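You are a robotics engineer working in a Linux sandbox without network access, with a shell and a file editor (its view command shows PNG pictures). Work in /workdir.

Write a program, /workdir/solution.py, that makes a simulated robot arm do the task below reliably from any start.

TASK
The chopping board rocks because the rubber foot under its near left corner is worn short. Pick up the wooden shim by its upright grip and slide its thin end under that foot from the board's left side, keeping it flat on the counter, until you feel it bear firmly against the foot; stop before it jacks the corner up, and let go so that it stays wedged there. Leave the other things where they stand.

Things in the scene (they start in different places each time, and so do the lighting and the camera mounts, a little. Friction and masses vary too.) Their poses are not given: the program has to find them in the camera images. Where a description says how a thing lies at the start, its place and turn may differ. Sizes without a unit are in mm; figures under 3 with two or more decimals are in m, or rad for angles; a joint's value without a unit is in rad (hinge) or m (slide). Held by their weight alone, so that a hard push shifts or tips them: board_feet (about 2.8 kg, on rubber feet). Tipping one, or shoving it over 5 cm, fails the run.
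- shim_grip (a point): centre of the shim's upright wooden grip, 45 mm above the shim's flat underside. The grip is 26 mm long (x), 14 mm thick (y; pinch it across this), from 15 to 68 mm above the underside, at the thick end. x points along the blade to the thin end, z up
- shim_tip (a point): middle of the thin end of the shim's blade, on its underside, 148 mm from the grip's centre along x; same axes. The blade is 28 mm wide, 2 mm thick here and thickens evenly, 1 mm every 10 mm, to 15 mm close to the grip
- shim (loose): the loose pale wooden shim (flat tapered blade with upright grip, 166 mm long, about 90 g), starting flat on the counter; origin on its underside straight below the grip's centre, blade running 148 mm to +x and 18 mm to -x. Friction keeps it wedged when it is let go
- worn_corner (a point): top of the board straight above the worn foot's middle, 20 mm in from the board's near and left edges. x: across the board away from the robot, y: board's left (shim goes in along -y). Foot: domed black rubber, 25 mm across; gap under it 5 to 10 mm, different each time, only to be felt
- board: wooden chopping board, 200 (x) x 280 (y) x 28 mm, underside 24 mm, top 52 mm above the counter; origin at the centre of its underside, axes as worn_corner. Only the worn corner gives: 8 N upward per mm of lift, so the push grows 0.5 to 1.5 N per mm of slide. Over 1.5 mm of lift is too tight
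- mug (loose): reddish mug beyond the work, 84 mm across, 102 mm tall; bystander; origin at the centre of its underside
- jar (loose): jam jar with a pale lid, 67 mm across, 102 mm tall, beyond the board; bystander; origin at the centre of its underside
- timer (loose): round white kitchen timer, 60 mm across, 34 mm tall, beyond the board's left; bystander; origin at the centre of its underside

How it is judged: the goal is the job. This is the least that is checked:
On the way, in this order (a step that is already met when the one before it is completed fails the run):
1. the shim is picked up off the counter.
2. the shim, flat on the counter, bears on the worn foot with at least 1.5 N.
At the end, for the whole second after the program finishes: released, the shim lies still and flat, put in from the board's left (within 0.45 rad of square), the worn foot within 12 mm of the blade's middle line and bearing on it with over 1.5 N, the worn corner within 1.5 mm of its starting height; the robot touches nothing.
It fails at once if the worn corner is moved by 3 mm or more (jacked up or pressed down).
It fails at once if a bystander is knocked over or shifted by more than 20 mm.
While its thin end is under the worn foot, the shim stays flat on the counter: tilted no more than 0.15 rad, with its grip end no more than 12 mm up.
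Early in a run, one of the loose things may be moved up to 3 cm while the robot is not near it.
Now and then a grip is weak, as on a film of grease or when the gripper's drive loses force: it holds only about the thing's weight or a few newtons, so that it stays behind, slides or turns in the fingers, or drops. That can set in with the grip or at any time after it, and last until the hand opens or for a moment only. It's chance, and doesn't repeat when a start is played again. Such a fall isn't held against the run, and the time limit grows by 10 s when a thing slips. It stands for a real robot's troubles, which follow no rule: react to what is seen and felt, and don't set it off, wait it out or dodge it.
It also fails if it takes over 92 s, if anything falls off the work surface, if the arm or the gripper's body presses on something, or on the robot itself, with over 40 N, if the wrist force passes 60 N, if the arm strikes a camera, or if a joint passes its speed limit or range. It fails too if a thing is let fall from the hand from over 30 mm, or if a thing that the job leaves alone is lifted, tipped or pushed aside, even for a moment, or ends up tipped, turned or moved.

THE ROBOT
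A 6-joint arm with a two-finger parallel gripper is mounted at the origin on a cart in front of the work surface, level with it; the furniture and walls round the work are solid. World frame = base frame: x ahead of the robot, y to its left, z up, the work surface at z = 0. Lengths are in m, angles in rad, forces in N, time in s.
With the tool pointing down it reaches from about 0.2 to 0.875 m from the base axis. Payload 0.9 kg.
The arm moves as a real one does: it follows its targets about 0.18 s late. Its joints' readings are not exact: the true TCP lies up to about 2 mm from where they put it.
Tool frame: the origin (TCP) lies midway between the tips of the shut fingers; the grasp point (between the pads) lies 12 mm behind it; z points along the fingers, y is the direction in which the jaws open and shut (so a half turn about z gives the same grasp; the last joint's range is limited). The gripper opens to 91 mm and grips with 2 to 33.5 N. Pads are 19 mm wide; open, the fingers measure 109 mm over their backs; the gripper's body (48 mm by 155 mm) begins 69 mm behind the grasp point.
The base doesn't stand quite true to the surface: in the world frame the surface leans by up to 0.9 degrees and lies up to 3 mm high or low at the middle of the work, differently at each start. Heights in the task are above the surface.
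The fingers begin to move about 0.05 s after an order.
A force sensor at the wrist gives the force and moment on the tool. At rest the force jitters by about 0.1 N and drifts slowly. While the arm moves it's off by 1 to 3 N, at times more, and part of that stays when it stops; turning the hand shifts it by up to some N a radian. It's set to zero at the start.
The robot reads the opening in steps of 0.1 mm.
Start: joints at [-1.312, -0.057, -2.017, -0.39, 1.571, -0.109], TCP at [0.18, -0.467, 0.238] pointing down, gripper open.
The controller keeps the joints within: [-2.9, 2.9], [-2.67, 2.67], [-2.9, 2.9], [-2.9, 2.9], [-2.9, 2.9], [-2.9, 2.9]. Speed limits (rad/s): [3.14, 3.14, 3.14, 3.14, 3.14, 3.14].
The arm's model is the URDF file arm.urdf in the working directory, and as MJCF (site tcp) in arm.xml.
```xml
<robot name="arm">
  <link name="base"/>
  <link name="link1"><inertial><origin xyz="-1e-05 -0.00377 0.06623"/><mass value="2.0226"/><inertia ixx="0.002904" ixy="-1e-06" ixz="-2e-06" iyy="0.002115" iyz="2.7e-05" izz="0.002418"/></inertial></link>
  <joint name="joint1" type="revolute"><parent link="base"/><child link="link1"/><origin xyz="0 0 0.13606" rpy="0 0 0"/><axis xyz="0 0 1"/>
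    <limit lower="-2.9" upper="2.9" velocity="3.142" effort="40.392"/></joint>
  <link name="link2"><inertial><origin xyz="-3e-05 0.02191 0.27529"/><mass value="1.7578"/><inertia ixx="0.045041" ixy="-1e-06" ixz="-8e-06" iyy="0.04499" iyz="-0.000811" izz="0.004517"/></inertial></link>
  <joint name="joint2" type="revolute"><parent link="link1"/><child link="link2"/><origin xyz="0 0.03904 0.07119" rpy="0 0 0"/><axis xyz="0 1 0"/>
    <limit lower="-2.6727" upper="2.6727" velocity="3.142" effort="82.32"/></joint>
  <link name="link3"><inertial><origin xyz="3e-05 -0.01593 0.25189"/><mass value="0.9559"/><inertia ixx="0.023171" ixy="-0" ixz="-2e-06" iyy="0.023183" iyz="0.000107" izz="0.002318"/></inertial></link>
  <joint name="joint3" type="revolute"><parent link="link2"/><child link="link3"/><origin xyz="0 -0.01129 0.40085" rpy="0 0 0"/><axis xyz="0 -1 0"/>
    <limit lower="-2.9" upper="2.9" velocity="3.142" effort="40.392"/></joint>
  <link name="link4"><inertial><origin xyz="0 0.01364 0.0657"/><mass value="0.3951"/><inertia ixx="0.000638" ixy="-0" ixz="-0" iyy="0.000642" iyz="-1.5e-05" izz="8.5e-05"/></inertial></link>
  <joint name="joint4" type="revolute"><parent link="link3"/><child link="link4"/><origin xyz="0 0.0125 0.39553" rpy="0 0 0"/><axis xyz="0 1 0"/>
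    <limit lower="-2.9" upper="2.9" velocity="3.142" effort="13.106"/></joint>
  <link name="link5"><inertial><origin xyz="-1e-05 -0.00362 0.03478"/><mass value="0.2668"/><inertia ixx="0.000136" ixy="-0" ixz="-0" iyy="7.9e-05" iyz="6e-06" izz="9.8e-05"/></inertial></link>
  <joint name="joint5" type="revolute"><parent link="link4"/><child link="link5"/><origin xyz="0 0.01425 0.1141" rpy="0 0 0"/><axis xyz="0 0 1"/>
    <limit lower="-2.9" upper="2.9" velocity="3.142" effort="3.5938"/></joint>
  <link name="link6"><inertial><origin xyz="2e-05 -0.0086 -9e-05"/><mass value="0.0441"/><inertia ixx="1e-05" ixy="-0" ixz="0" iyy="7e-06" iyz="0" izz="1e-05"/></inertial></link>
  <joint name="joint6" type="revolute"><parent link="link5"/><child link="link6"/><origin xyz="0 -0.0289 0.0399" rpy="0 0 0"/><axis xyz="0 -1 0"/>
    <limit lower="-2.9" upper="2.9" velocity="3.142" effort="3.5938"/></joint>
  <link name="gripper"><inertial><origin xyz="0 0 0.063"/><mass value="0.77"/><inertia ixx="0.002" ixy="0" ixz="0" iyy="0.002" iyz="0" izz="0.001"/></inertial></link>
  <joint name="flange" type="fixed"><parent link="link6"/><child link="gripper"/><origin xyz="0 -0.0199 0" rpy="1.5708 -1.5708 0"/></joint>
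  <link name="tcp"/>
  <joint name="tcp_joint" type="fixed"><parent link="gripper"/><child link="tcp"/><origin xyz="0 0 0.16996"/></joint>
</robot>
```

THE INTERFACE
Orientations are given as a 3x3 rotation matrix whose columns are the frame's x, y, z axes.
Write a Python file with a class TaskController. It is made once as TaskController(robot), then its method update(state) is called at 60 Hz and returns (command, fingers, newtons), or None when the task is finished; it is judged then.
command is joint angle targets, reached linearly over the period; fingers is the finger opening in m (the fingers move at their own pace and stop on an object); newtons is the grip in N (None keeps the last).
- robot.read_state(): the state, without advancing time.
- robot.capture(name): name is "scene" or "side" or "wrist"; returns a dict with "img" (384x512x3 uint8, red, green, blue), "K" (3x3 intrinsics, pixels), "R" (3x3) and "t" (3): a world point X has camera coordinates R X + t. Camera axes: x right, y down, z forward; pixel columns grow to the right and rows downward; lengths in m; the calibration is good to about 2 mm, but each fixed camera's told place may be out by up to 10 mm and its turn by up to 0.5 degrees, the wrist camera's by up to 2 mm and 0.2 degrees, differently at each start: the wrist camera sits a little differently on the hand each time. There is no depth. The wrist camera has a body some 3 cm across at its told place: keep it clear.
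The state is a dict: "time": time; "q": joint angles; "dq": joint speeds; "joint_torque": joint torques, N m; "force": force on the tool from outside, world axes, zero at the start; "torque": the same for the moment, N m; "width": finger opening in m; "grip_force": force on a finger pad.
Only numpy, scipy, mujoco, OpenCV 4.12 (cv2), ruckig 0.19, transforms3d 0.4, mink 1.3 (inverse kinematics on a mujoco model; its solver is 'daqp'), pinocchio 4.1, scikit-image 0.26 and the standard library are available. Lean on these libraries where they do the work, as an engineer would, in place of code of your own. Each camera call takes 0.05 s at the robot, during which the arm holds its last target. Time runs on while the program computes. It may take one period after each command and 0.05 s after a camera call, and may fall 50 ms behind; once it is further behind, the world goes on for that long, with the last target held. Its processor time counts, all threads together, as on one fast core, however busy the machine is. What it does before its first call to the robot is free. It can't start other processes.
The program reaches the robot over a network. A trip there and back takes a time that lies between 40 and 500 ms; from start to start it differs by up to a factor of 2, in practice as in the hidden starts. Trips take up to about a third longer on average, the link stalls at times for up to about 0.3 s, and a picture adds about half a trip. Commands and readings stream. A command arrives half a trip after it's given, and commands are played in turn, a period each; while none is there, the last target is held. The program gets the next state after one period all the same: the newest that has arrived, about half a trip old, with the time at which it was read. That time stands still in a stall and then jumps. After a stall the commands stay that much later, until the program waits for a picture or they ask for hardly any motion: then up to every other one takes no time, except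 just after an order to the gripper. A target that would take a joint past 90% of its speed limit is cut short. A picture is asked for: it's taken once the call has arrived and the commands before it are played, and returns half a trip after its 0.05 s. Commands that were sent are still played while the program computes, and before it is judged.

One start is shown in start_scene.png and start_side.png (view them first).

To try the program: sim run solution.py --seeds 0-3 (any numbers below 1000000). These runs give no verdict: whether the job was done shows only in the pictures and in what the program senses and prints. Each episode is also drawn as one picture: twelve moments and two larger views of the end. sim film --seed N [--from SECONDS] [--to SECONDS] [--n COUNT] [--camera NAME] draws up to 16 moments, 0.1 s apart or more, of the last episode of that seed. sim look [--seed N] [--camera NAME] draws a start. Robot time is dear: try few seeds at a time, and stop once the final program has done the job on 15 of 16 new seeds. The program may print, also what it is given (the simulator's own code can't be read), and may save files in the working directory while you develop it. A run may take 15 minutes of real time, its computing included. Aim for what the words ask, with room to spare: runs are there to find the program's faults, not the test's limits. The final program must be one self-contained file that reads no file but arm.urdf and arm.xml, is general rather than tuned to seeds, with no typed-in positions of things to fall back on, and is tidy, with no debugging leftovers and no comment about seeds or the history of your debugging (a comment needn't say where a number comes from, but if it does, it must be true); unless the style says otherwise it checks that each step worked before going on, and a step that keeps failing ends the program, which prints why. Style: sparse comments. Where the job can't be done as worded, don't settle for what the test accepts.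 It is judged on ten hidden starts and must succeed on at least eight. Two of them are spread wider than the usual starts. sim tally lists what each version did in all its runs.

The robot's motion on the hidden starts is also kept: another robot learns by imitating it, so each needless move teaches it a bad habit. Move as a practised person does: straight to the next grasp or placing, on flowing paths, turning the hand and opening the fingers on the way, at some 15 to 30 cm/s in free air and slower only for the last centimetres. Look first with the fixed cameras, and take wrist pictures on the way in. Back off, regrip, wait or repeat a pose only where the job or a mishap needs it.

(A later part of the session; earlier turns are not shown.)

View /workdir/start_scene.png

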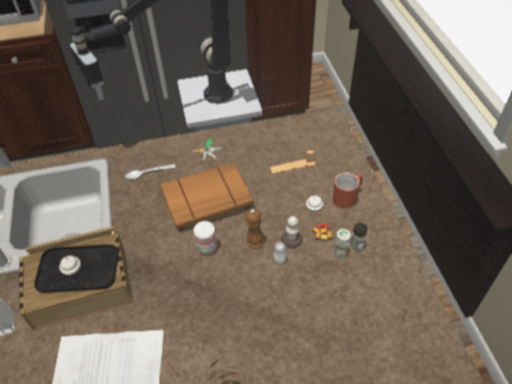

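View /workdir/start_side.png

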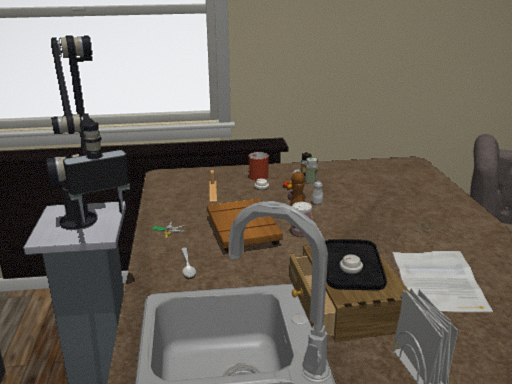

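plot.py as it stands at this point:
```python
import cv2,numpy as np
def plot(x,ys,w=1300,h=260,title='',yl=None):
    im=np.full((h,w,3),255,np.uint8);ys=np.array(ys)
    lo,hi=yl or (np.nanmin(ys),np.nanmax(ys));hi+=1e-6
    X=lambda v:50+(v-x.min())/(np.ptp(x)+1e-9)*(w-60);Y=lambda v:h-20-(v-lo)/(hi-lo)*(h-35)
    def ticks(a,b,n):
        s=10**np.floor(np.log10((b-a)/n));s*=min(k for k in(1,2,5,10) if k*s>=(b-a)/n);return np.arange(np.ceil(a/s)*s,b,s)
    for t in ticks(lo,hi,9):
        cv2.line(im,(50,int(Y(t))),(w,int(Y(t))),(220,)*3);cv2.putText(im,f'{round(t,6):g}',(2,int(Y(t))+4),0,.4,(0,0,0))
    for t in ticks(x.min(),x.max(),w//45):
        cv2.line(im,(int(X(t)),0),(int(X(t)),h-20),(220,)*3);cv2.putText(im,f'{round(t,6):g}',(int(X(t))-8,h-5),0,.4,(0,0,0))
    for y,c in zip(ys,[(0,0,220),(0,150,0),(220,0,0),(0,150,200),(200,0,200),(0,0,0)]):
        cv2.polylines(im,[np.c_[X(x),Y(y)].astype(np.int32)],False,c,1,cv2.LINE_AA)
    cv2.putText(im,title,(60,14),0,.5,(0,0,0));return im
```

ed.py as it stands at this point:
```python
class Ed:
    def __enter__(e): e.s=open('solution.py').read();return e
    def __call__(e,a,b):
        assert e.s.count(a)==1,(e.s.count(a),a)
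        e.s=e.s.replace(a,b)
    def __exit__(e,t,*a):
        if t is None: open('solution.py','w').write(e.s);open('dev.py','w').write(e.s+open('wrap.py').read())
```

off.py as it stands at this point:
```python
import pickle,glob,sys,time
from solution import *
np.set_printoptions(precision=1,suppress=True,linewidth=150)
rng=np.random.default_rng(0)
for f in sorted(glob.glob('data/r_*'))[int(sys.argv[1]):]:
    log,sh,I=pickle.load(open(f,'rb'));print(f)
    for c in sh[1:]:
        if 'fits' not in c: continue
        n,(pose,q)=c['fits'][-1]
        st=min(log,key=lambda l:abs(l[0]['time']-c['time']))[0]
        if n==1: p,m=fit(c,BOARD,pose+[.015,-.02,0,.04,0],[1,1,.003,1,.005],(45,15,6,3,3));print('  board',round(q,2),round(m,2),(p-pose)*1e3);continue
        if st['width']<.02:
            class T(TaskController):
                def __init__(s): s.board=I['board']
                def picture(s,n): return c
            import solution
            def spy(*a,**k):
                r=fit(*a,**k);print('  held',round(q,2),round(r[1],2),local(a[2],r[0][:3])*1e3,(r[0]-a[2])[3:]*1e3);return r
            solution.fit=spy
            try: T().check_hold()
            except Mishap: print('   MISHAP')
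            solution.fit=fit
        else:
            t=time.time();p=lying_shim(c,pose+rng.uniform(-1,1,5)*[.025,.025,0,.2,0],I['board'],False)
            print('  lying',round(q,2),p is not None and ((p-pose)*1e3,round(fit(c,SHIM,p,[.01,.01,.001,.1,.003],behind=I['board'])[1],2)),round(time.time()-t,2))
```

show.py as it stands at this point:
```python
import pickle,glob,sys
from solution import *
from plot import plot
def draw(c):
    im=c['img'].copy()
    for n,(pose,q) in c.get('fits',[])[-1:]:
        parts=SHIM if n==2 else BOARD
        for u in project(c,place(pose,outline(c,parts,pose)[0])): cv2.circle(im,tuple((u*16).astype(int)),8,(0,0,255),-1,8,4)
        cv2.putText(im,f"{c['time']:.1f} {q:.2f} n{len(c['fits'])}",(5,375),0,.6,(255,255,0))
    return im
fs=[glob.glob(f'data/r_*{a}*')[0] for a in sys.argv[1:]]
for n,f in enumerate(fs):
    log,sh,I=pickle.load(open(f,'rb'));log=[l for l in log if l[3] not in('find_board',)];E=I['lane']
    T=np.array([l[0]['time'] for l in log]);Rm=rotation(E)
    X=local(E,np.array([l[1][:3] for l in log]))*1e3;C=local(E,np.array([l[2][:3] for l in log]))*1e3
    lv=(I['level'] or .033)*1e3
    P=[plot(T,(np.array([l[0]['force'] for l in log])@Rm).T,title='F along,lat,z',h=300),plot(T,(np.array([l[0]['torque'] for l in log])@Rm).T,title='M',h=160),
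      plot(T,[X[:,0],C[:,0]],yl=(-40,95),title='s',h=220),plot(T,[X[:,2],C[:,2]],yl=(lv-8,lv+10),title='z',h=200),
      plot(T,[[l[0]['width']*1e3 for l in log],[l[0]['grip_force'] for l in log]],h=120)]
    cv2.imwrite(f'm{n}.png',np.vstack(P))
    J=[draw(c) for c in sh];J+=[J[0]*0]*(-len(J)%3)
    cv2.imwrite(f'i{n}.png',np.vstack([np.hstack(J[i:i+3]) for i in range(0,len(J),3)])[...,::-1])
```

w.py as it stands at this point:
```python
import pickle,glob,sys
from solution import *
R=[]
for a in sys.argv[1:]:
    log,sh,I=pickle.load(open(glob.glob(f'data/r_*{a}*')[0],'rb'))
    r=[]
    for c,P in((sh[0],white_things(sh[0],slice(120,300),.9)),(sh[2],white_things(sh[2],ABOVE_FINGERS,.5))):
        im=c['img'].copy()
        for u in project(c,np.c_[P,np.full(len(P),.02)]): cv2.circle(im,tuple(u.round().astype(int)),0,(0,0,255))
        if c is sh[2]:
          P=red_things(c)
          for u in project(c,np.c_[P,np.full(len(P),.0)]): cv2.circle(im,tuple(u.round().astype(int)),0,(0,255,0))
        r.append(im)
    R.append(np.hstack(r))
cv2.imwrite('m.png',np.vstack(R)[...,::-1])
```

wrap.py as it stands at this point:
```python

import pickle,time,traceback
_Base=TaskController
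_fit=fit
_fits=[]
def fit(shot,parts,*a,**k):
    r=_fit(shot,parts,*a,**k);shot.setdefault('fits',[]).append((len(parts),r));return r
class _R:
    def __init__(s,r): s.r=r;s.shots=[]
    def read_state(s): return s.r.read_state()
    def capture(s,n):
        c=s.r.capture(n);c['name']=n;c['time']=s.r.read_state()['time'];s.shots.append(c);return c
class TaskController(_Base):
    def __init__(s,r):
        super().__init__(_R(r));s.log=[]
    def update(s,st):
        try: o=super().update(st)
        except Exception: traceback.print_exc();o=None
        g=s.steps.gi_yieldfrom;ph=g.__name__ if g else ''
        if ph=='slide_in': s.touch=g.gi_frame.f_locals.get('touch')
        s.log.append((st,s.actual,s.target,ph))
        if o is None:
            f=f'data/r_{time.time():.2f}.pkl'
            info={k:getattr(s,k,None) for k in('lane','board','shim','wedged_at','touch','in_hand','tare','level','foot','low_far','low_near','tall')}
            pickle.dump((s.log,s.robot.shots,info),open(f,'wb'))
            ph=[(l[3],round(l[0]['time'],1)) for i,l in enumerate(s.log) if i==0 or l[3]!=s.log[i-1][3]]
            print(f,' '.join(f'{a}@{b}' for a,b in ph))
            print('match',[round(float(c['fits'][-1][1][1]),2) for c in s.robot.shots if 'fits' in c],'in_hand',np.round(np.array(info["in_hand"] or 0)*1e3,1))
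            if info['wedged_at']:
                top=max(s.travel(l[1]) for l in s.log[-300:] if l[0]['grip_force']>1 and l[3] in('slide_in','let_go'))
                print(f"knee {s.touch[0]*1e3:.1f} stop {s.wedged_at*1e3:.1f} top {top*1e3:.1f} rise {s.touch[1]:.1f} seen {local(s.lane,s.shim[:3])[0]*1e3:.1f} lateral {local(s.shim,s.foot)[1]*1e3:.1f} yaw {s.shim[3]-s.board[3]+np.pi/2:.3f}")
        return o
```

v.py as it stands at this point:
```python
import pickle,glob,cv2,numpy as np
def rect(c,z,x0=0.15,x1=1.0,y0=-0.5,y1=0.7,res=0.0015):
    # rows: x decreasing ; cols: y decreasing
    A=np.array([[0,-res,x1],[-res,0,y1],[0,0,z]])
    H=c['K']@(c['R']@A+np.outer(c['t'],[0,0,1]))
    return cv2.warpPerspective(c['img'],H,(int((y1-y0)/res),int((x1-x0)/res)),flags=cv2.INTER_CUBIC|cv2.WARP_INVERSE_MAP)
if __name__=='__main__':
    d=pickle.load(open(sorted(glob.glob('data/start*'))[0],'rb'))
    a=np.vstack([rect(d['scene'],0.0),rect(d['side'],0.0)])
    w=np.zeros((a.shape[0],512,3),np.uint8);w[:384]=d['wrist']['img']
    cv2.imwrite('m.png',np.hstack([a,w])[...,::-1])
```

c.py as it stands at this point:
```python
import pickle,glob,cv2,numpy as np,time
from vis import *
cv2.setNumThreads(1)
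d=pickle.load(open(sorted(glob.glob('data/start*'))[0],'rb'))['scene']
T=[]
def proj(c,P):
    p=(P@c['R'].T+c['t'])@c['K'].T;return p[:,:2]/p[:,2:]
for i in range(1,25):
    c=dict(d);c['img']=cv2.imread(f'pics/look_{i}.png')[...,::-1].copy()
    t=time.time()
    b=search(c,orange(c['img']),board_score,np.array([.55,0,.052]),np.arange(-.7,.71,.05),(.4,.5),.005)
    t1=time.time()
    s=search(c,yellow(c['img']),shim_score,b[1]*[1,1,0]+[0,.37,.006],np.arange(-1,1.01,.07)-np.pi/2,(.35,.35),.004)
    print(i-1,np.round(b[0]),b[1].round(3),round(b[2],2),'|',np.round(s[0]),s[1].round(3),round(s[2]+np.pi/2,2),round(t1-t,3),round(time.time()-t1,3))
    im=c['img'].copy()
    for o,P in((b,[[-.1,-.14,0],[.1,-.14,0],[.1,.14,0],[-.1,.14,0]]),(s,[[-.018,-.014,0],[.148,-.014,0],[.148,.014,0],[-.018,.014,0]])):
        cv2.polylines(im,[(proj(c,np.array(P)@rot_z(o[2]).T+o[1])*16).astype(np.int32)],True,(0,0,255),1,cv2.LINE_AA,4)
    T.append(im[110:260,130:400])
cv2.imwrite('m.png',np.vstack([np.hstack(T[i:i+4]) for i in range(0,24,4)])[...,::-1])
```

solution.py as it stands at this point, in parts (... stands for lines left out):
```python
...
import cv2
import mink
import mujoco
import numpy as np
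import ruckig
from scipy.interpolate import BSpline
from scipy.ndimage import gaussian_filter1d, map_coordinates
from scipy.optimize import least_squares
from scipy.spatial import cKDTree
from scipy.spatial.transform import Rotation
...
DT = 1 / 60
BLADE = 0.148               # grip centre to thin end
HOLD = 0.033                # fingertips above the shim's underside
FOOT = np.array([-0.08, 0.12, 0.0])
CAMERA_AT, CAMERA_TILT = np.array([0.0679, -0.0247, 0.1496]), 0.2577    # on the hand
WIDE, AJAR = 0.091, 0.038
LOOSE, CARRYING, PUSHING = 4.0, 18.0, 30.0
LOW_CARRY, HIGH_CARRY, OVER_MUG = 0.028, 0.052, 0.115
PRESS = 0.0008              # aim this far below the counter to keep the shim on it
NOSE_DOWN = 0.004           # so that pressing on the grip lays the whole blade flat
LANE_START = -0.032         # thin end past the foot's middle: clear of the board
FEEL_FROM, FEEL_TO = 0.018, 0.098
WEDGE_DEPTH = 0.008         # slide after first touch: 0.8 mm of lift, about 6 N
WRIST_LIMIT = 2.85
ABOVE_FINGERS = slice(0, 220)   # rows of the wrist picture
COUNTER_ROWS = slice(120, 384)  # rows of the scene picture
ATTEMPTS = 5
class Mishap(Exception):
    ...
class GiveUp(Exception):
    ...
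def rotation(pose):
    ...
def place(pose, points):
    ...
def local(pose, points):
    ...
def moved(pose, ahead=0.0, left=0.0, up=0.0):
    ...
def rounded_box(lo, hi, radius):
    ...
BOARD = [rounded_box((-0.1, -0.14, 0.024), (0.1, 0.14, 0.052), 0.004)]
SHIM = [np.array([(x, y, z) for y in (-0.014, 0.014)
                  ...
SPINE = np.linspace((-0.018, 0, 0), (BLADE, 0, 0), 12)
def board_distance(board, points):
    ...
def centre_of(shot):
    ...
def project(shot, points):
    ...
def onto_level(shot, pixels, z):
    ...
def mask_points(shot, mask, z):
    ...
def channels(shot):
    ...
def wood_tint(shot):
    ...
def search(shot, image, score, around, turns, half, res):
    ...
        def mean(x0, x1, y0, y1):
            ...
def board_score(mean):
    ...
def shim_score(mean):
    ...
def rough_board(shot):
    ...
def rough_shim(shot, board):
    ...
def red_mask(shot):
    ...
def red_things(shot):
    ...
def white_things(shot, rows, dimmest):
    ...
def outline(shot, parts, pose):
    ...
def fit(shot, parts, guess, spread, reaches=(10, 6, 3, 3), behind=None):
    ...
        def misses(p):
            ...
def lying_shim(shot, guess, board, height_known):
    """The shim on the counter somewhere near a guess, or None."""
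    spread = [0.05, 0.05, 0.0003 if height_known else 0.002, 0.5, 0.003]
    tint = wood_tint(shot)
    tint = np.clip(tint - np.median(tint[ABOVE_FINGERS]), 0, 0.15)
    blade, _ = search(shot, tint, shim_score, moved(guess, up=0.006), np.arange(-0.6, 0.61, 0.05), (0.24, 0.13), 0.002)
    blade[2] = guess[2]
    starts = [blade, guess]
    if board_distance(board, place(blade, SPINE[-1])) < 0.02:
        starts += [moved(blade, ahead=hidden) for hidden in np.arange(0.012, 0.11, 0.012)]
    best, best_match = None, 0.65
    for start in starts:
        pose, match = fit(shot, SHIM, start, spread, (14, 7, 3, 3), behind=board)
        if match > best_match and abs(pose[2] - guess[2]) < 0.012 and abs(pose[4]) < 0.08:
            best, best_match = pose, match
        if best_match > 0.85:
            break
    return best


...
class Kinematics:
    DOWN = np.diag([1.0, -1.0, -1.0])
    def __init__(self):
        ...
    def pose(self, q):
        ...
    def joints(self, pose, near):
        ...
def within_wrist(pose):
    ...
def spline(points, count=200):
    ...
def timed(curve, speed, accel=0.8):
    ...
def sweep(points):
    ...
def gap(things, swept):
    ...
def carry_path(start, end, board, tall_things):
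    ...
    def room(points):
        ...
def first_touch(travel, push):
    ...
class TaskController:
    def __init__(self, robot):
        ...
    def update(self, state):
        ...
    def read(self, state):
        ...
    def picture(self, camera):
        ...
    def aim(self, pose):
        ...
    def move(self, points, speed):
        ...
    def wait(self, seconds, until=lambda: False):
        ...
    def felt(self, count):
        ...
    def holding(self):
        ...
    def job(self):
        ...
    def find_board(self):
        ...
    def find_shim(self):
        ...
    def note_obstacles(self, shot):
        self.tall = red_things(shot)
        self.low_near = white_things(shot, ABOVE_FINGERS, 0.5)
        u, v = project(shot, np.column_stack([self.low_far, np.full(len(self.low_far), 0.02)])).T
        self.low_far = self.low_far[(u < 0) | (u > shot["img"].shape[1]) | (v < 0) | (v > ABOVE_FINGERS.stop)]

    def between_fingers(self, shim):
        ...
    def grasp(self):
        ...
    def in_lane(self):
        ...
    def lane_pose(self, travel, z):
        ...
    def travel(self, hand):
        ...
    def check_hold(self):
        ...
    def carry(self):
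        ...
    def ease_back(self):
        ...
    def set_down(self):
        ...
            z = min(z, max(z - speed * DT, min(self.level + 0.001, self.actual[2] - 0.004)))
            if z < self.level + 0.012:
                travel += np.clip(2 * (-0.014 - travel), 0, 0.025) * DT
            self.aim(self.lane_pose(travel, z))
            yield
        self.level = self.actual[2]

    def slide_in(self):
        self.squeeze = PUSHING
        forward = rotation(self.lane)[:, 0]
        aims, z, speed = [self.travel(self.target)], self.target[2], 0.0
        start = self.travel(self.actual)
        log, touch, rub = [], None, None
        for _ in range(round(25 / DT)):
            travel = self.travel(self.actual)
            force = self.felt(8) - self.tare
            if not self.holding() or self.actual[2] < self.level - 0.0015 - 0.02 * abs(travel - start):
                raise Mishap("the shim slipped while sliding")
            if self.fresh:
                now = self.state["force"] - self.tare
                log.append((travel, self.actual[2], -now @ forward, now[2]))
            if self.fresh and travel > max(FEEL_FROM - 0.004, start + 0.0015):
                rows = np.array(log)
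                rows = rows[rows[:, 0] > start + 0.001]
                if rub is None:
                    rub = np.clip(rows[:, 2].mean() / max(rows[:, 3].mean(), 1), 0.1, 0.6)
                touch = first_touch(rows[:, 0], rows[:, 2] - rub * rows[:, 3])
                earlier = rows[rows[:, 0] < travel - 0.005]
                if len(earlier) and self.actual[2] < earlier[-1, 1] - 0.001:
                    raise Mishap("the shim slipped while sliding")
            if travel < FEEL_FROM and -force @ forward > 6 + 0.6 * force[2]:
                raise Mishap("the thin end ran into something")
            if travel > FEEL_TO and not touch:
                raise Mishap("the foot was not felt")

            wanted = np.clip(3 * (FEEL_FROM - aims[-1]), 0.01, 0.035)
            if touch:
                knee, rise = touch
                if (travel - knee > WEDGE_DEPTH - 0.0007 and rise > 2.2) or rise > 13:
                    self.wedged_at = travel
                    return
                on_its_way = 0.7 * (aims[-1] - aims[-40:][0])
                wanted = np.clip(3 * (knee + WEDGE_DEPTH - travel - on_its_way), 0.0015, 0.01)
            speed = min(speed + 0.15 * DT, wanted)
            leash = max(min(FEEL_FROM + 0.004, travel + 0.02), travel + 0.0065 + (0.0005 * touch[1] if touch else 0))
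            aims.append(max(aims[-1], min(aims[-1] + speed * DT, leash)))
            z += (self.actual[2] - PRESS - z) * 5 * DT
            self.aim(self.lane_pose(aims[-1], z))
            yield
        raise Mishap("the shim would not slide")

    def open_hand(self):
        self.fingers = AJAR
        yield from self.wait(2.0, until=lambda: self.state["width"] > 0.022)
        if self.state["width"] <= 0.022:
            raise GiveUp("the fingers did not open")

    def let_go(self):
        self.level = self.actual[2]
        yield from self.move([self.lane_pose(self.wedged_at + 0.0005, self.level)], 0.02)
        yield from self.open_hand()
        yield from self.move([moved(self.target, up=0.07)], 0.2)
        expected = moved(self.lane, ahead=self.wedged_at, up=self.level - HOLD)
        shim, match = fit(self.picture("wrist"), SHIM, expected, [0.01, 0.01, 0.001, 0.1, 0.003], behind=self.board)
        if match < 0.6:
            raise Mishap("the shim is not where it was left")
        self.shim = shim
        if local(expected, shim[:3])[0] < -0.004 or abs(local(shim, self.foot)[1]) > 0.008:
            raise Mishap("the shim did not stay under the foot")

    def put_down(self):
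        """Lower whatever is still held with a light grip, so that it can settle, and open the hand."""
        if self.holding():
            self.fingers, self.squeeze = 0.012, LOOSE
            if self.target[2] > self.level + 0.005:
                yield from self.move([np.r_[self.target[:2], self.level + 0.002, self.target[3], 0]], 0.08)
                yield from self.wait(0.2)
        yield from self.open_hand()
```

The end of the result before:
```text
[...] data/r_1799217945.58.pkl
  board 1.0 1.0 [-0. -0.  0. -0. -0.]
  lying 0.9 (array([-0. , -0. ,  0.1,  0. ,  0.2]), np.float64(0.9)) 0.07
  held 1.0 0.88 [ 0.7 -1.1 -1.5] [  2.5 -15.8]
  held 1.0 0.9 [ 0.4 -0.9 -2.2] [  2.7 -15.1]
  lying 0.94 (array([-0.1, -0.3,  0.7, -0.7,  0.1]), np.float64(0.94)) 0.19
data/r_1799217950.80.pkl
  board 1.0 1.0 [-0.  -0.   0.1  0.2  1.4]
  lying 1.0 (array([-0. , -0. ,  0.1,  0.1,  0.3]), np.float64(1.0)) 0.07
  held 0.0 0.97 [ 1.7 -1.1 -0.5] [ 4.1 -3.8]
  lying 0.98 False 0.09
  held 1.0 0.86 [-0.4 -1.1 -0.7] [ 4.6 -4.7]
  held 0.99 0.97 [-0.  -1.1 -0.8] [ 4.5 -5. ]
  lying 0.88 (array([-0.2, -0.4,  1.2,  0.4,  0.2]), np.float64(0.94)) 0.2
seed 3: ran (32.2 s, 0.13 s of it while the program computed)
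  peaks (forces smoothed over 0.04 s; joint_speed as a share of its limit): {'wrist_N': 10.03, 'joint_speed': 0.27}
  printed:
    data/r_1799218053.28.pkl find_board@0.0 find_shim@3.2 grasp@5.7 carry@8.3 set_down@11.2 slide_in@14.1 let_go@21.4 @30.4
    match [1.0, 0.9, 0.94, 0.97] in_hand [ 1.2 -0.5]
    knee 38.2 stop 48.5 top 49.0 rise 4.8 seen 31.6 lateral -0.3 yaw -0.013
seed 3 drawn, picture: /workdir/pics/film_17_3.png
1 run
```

```bash
cd /workdir; cat > pp.py <<'E'
import pickle,glob,sys
from solution import *
from plot import plot
log,sh,I=pickle.load(open(glob.glob('data/r_*8053.28*')[0],'rb'));E=I['lane']
L=[l for l in log if l[3] in('slide_in','let_go')]
s=local(E,np.array([l[1][:3] for l in L]))[:,0]*1e3+1.2;F=np.array([l[0]['force'] for l in L])@rotation(E);M=np.array([l[0]['torque'] for l in L])@rotation(E)
k=s>15
cv2.imwrite('m.png',np.vstack([plot(s[k],[gaussian_filter1d(-F[k,0],3),M[k,1]/.158,gaussian_filter1d(F[k,2],3)],h=700)]))
E
python pp.py
```

View /workdir/m.png

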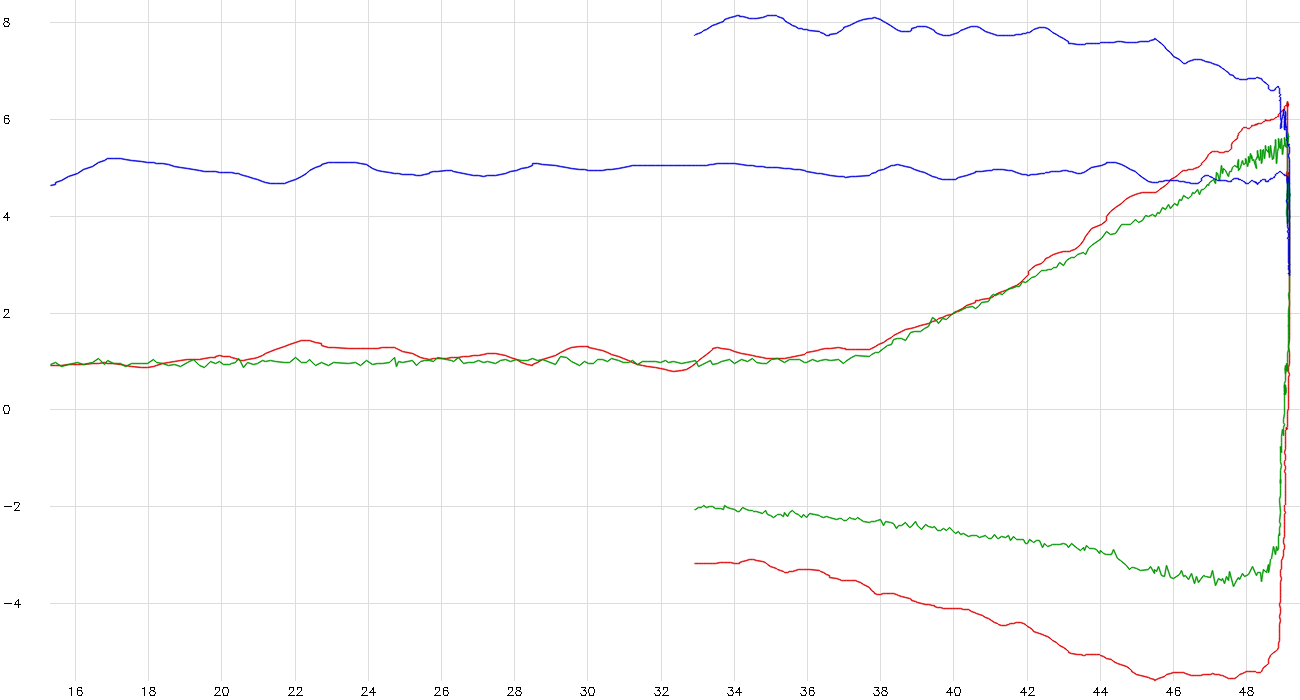

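```bash
cd /workdir; python - <<'E'
from ed import Ed
with Ed() as rep:
  rep('''    starts = [blade, guess]
    if board_distance(board, place(blade, SPINE[-1])) < 0.02:
        starts += [moved(blade, ahead=hidden) for hidden in np.arange(0.012, 0.11, 0.012)]
''','''    # The thin end may be under the board or out of the picture, so places along the blade are tried too.
    starts = [blade, guess, moved(guess, ahead=-0.012), moved(guess, ahead=0.012)]
    starts += [moved(blade, ahead=hidden) for hidden in np.arange(-0.024, 0.11, 0.012)]
''')
E
python off.py 0 | grep -c False
python - <<'E'
import pickle,glob
from solution import *
for a in ('8053.28','7950.80','7945.58'):
    log,sh,I=pickle.load(open(glob.glob(f'data/r_*{a}*')[0],'rb'))
    L=[l[2] for l in log if l[3]=='carry'];sw=np.vstack([place(p,SPINE) for p in L[::4]])
    print(L[0],L[-1])
    for k in('low_near','low_far','tall'):
        P=I[k];print(k,len(P),gap(P,sw),len(P) and P[cKDTree(sw[:,:2]).query(P)[0].argmin()])
E
cat > fault.py <<'E'
class TaskController(TaskController):
    t0=None;done=False;n=0
    def update(s,st):
        o=super().update(st)
        if o is None: return o
        ph=s.log[-1][3];s.n=s.n+1 if len(s.log)>1 and ph==s.log[-2][3] else 0
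        trig={'ramp':ph=='slide_in' and s.travel(s.target)>KNEE+.003,'blip':ph=='slide_in' and s.travel(s.target)>KNEE+.003,'drop':ph=='carry' and s.n>45,'carry':ph=='carry' and s.n>35,'land':ph=='set_down'}[MODE]
        if s.t0 is None and trig: s.t0=len(s.log);print('fault at',st['time'])
        if s.t0 is not None and not s.done:
            if o[1]>.02 or (MODE in('blip','drop') and len(s.log)>s.t0+15): s.done=True
            elif MODE=='drop': return o[0],.03,2.
            else: return o[0],o[1],2.
        return o
E
mk(){ (cat dev.py; echo "MODE='$1';KNEE=$2"; cat fault.py) > t_$1.py; }; mk ramp 0.053; mk blip 0.056; mk drop 0
sim run t_ramp.py --seeds 20; sim run t_blip.py --seeds 22; sim run t_drop.py --seeds 4
```

```text
0
[ 0.55061073  0.41520537  0.03273128 -1.35727415  0.        ] [ 0.52227089  0.1859784   0.08472758 -1.53150109  0.004     ]
low_near 0 inf 0
low_far 3036 0.0026719519247732863 [0.56597647 0.4227943 ]
tall 856 0.03103532272056605 [0.6104222 0.3516128]
[ 0.59581512  0.3905359   0.03434578 -1.13974     0.        ] [ 0.55790076  0.18374883  0.08741169 -1.73025096  0.004     ]
low_near 26 0.0034824519303980495 [0.67509836 0.2572288 ]
low_far 2530 0.0003837647681801757 [0.67131731 0.25121977]
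tall 671 0.03337263675613415 [0.6962468  0.28489498]
[ 0.66377514  0.25620526  0.03747757 -1.37804378  0.        ] [ 0.50174294  0.1802603   0.08947387 -1.7191215   0.004     ]
low_near 342 -0.013621318263961783 [0.57938458 0.14331922]
low_far 2329 0.056103646926618025 [0.76220811 0.11269142]
tall 400 0.04675574767527336 [0.6900402  0.32686615]
seed 20: ran (19.79 s, 0.21 s of it while the program computed)
  peaks (forces smoothed over 0.04 s; joint_speed as a share of its limit): {'wrist_N': 7.79, 'joint_speed': 0.29}
  printed:
    fault at 15.55
    data/r_1799218123.78.pkl find_board@0.0 find_shim@3.3 grasp@5.4 carry@7.4 set_down@8.7 slide_in@10.3 let_go@16.6 @17.9
    match [0.99, 0.87, 0.88, 0.94] in_hand [ 1.7 -0.8]
    knee 52.6 stop 61.2 top 62.2 rise 2.2 seen 59.0 lateral -0.3 yaw 0.005
seed 20 drawn, picture: /workdir/pics/film_18_20.png
1 run
seed 22: ran (22.1 s, 0.14 s of it while the program computed)
  peaks (forces smoothed over 0.04 s; joint_speed as a share of its limit): {'wrist_N': 11.3, 'joint_speed': 0.3}
  printed:
    fault at 16.7333
    data/r_1799218149.18.pkl find_board@0.0 find_shim@2.9 grasp@5.0 carry@7.6 set_down@9.2 slide_in@11.2 let_go@18.6 @20.1
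    match [1.0, 0.95, 0.98, 0.89] in_hand [ 0.5 -1.4]
    knee 57.2 stop 64.5 top 64.9 rise 3.4 seen 64.0 lateral -0.4 yaw 0.005
seed 22 drawn, picture: /workdir/pics/film_19_22.png
1 run
seed 4: ran (67.95 s, 0.56 s of it while the program computed)
  peaks (forces smoothed over 0.04 s; joint_speed as a share of its limit): {'wrist_N': 10.31, 'joint_speed': 0.29}
  printed:
    fault at 8.2167
    At 9.5 s the shim slipped in the fingers; trying again
    At 28.0 s the shim did not stay under the foot; trying again
    At 55.6 s the shim would not slide; trying again
    data/r_1799218211.84.pkl find_board@0.0 find_shim@3.0 grasp@5.2 carry@7.4 put_down@9.1 find_shim@10.0 grasp@11.2 carry@13.2 set_down@14.5 slide_in@16.7 let_go@26.0 grasp@27.6 ease_back@29.8 slide_in@30.6 put_down@55.6 grasp@56.0 ease_back@57.6 set_down@58.4 slide_in@58.9 let_go@64.4 @66.0
    match [1.0, 0.86, 0.0, 0.87, 0.85, 0.92, 0.89, 0.86, 0.81] in_hand [0. 0.]
    knee 61.8 stop 69.1 top 69.5 rise 3.9 seen 70.2 lateral 0.4 yaw 0.014
seed 4 drawn, picture: /workdir/pics/film_20_4.png
1 run
```

```bash
cd /workdir; python show.py 8123.78 8149.18 8211.84
```

View /workdir/m0.png

View /workdir/m2.png

View /workdir/i2.png

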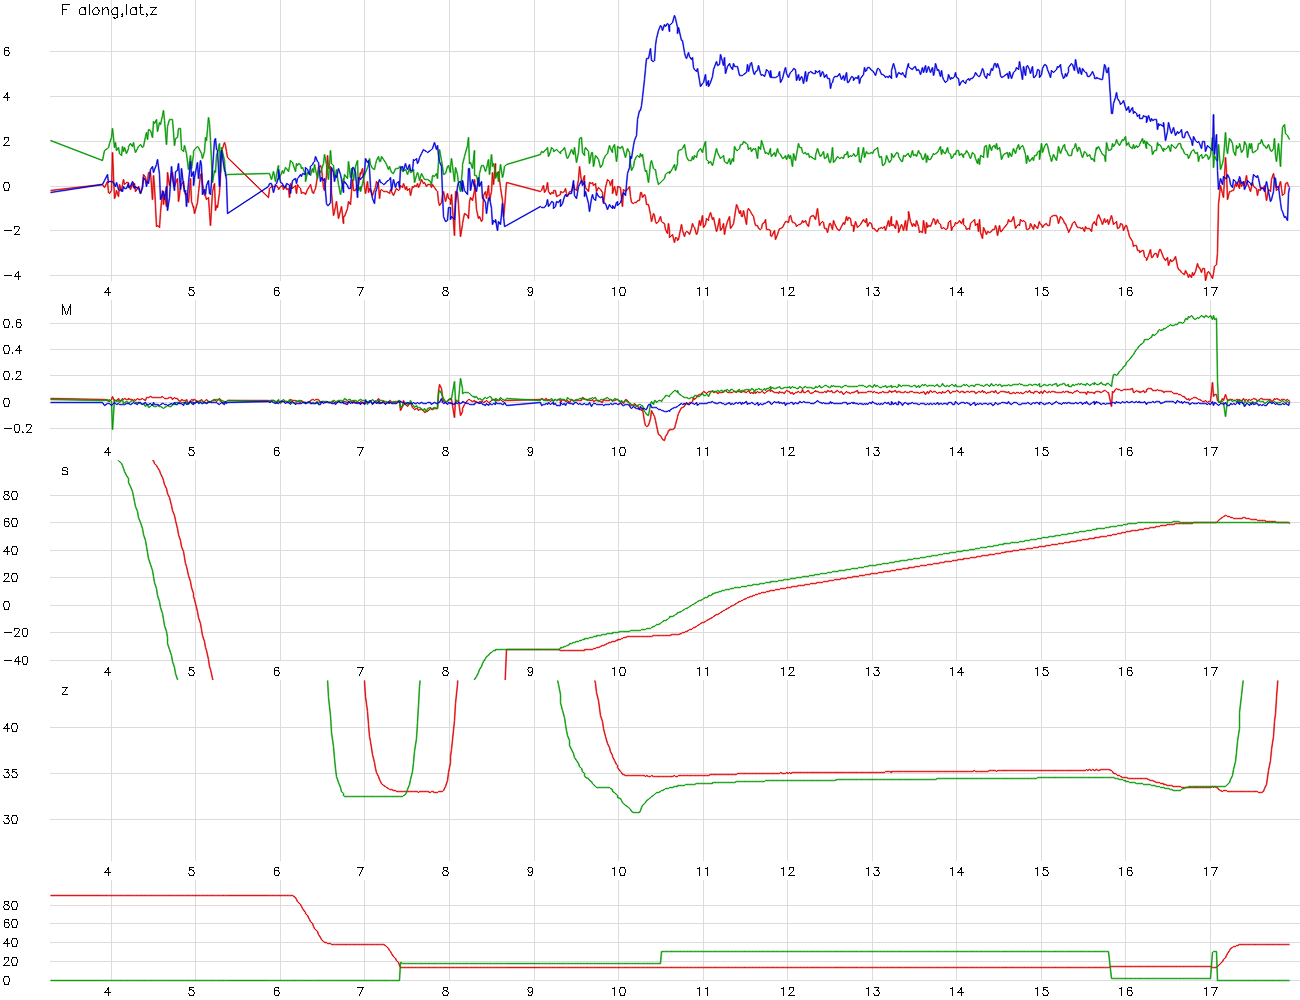

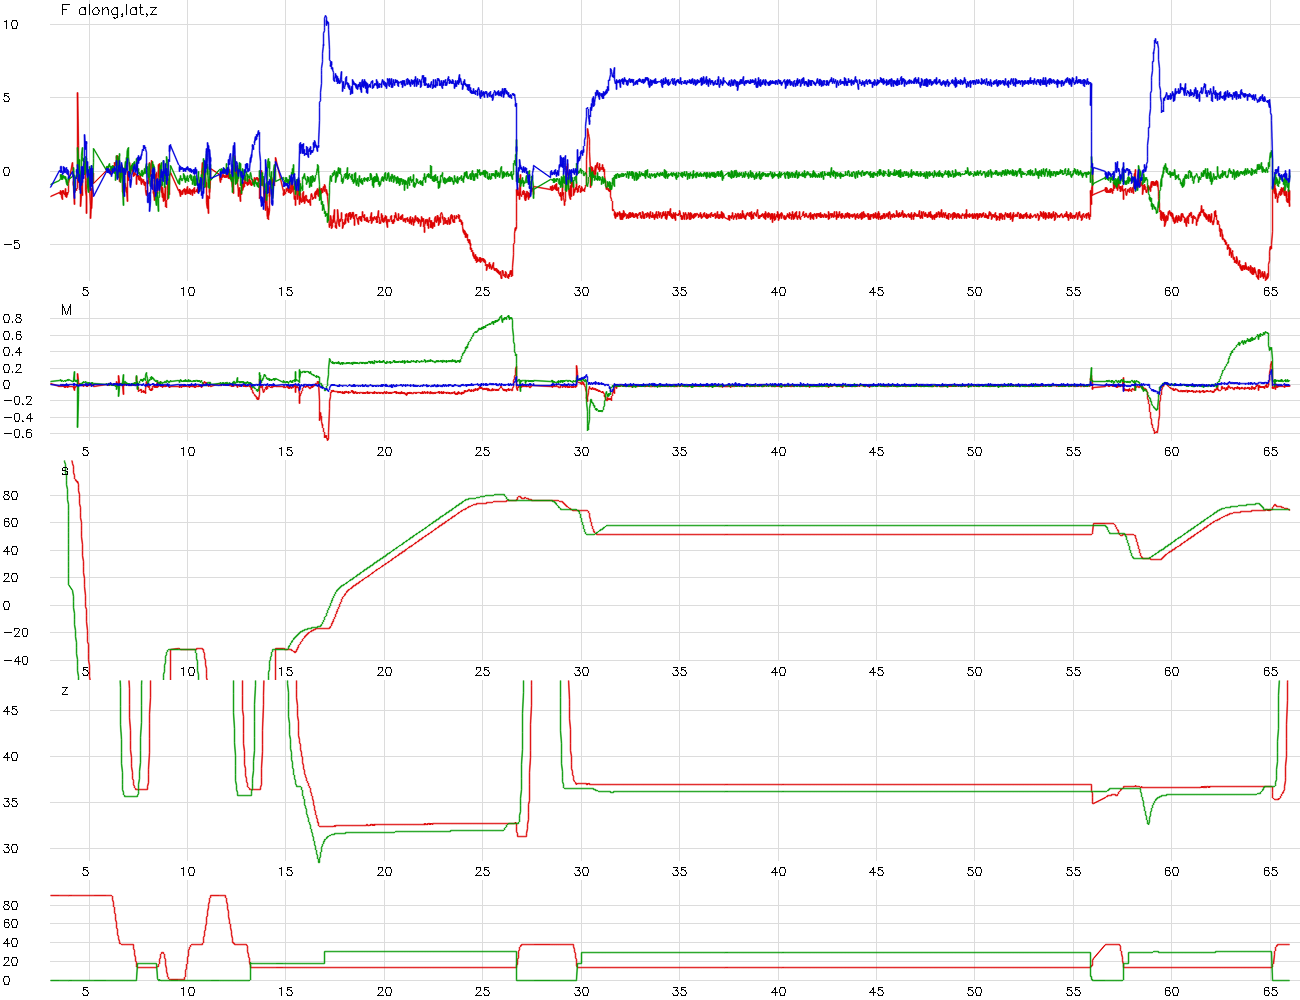

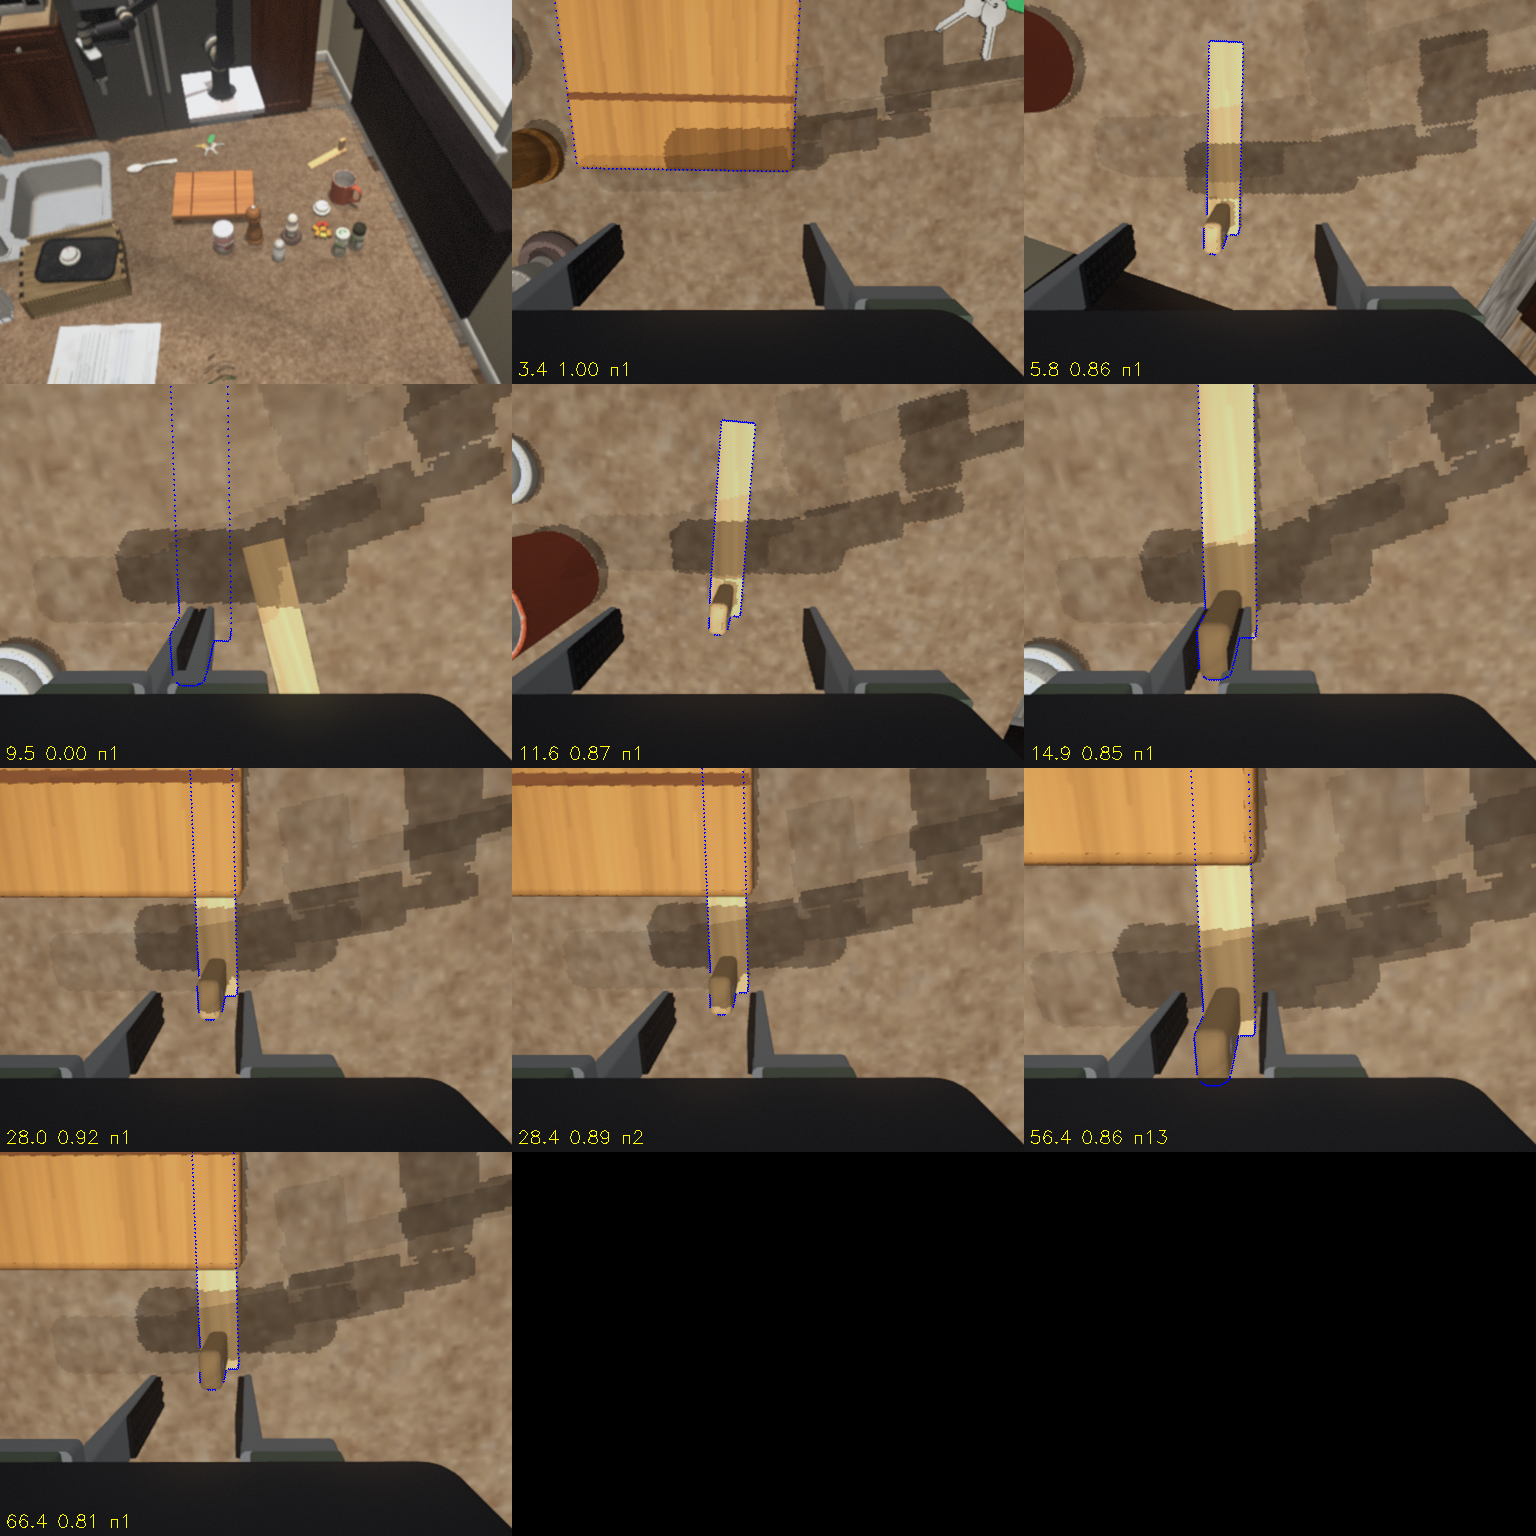

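```bash
cd /workdir; python - <<'E'
from ed import Ed
with Ed() as rep:
  a=rep.s.index('    def slide_in');b=rep.s.index('    def put_down')
  rep.s=rep.s[:a]+'''    def slide_in(self):
        """Slide the shim along the counter to a set depth past where it first meets the foot."""
        self.squeeze = PUSHING
        forward = rotation(self.lane)[:, 0]
        aims, z, speed, lead = [self.travel(self.target)], self.target[2], 0.0, 0.0065
        start = self.travel(self.actual)
        log, touch, rub = [], None, None
        for _ in range(round(18 / DT)):
            travel = self.travel(self.actual)
            if self.fresh or not log:
                force = self.state["force"] - self.tare
                log.append((travel, self.actual[2], -force @ forward, force[2]))
                travels, heights, pushes, presses = np.array(log).T
                # The hand leans on the grip, so any slip makes it sink.
                sunk = heights[travels > travel - 0.012].max() - self.actual[2]
                if not self.holding() or self.state["grip_force"] < CARRYING / 3 or sunk > 0.0009:
                    raise Mishap("the shim slipped while sliding")
                if travel < FEEL_FROM and (pushes - 0.6 * presses)[-8:].mean() > 6:
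                    raise Mishap("the thin end ran into something")
                moving = travels > start + 0.001
                if travel > max(FEEL_FROM - 0.004, start + 0.002):
                    rub = rub or np.clip(pushes[moving].mean() / max(presses[moving].mean(), 1), 0.1, 0.6)
                    touch = first_touch(travels[moving], (pushes - rub * presses)[moving])
                if len(log) > 45 and travel - travels[-20] < 0.0005 and aims[-1] - travel > lead - 0.001:
                    lead = min(lead + 0.006 * DT, 0.02)     # held back by friction in the joints

            wanted = np.clip(3 * (FEEL_FROM - aims[-1]), 0.01, 0.035)
            if touch:
                depth, rise = travel - touch[0], touch[1]
                if (depth > WEDGE_DEPTH - 0.001 and rise > 2.6) or (depth > 0.004 and rise > 13):
                    return
                if depth > WEDGE_DEPTH + 0.003 or rise > 13:
                    raise Mishap("the push did not grow as a wedge's does")
                on_its_way = 0.7 * (aims[-1] - aims[-40:][0])
                wanted = np.clip(3 * (WEDGE_DEPTH - depth - on_its_way), 0.0025, 0.01)
            elif travel > FEEL_TO:
                raise Mishap("the foot was not felt")

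            # Readings come late, so the target may run only a little ahead of them near the foot.
            give = 0.0005 * touch[1] if touch else 0.0
            furthest = max(min(FEEL_FROM + 0.004, travel + 0.02), travel + lead + give)
            speed = min(speed + 0.15 * DT, wanted)
            aims.append(max(aims[-1], min(aims[-1] + speed * DT, furthest)))
            z += (self.actual[2] - PRESS - z) * 5 * DT
            self.aim(self.lane_pose(aims[-1], z))
            yield
        raise Mishap("the shim would not slide")

    def open_hand(self):
        self.fingers = AJAR
        yield from self.wait(2.0, until=lambda: self.state["width"] > 0.022)
        if self.state["width"] <= 0.022:
            raise GiveUp("the fingers did not open")

    def seen_near(self, guess):
        spread = [0.01, 0.01, 0.001, 0.1, 0.003]
        shim, match = fit(self.picture("wrist"), SHIM, guess, spread, (18, 9, 4, 3), behind=self.board)
        return shim if match > 0.6 else None

    def let_go(self):
        self.level, travel = self.actual[2], self.travel(self.actual)
        yield from self.move([self.lane_pose(travel + 0.001, self.level)], 0.02)
        self.fingers = AJAR
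        yield
        wedged = moved(self.lane, ahead=travel, up=self.level - HOLD)
        seen = self.seen_near(wedged)
        wedged = wedged if seen is None else seen
        yield from self.open_hand()
        yield from self.move([moved(self.target, up=0.07)], 0.2)
        shim = self.seen_near(wedged)
        if shim is None:
            raise Mishap("the shim is not where it was left")
        self.shim = shim
        if local(wedged, shim[:3])[0] < -0.004 or abs(local(shim, self.foot)[1]) > 0.008:
            raise Mishap("the shim did not stay under the foot")

'''+rep.s[b:]
  rep('''        self.low_far = self.low_far[(u < 0) | (u > shot["img"].shape[1]) | (v < 0) | (v > ABOVE_FINGERS.stop)]''',
  '''        rows, columns, _ = shot["img"].shape
        self.low_far = self.low_far[(u < 0) | (u > columns) | (v < 0) | (v > rows)]''')
s=open('wrap.py').read()
a=s.index("            if info['wedged_at']:")
s=s[:a]+'''            if getattr(s,'touch',None):
                top=max(s.travel(l[1]) for l in s.log[-200:] if l[0]['grip_force']>1 and l[3] in('slide_in','let_go'))
                seen=[round(local(s.lane,c['fits'][-1][1][0][:3])[0]*1e3,1) for c in s.robot.shots[-2:]]
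                print(f"knee {s.touch[0]*1e3:.1f} depth {(top-s.touch[0])*1e3:.1f} top {top*1e3:.1f} rise {s.touch[1]:.1f} seen {seen[0]} {seen[1]} lateral {local(s.shim,s.foot)[1]*1e3:.1f} yaw {s.shim[3]-s.board[3]+np.pi/2:.3f}")
        return o
'''
open('wrap.py','w').write(s)
E
cat solution.py wrap.py > dev.py
python - <<'E'
import pickle,glob
from solution import *
# how much does the hand sink in normal slides?
for f in sorted(glob.glob('data/r_*')):
    log,sh,I=pickle.load(open(f,'rb'));L=[l for l in log if l[3]=='slide_in']
    X=local(I['lane'],np.array([l[1][:3] for l in L]))
    print(f,round(1e3*max(X[:i+1][X[:i+1,0]>X[i,0]-.012,2].max()-X[i,2] for i in range(min(len(X),500))),2))
d=pickle.load(open(sorted(glob.glob('data/start*'))[0],'rb'))['scene'];T=[]
for i in range(1,25):
    c=dict(d);c['img']=cv2.imread(f'pics/look_{i}.png')[...,::-1].copy();im=c['img'].copy()
    P=white_things(c,COUNTER_ROWS,.9)
    for u in project(c,np.c_[P,np.full(len(P),.02)]): cv2.circle(im,tuple(u.round().astype(int)),0,(0,0,255))
    T.append(im[110:260,130:400])
cv2.imwrite('m.png',np.vstack([np.hstack(T[i:i+4]) for i in range(0,24,4)])[...,::-1])
E
```

View /workdir/m.png

```text
data/r_1799217795.26.pkl 0.05
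data/r_1799217815.65.pkl 0.22
data/r_1799217942.34.pkl 0.04
data/r_1799217943.74.pkl 0.04
data/r_1799217945.58.pkl 0.06
data/r_1799217950.80.pkl 0.09
data/r_1799218053.28.pkl 0.07
data/r_1799218123.78.pkl 1.83
data/r_1799218149.18.pkl 0.54
data/r_1799218211.84.pkl 0.05
```

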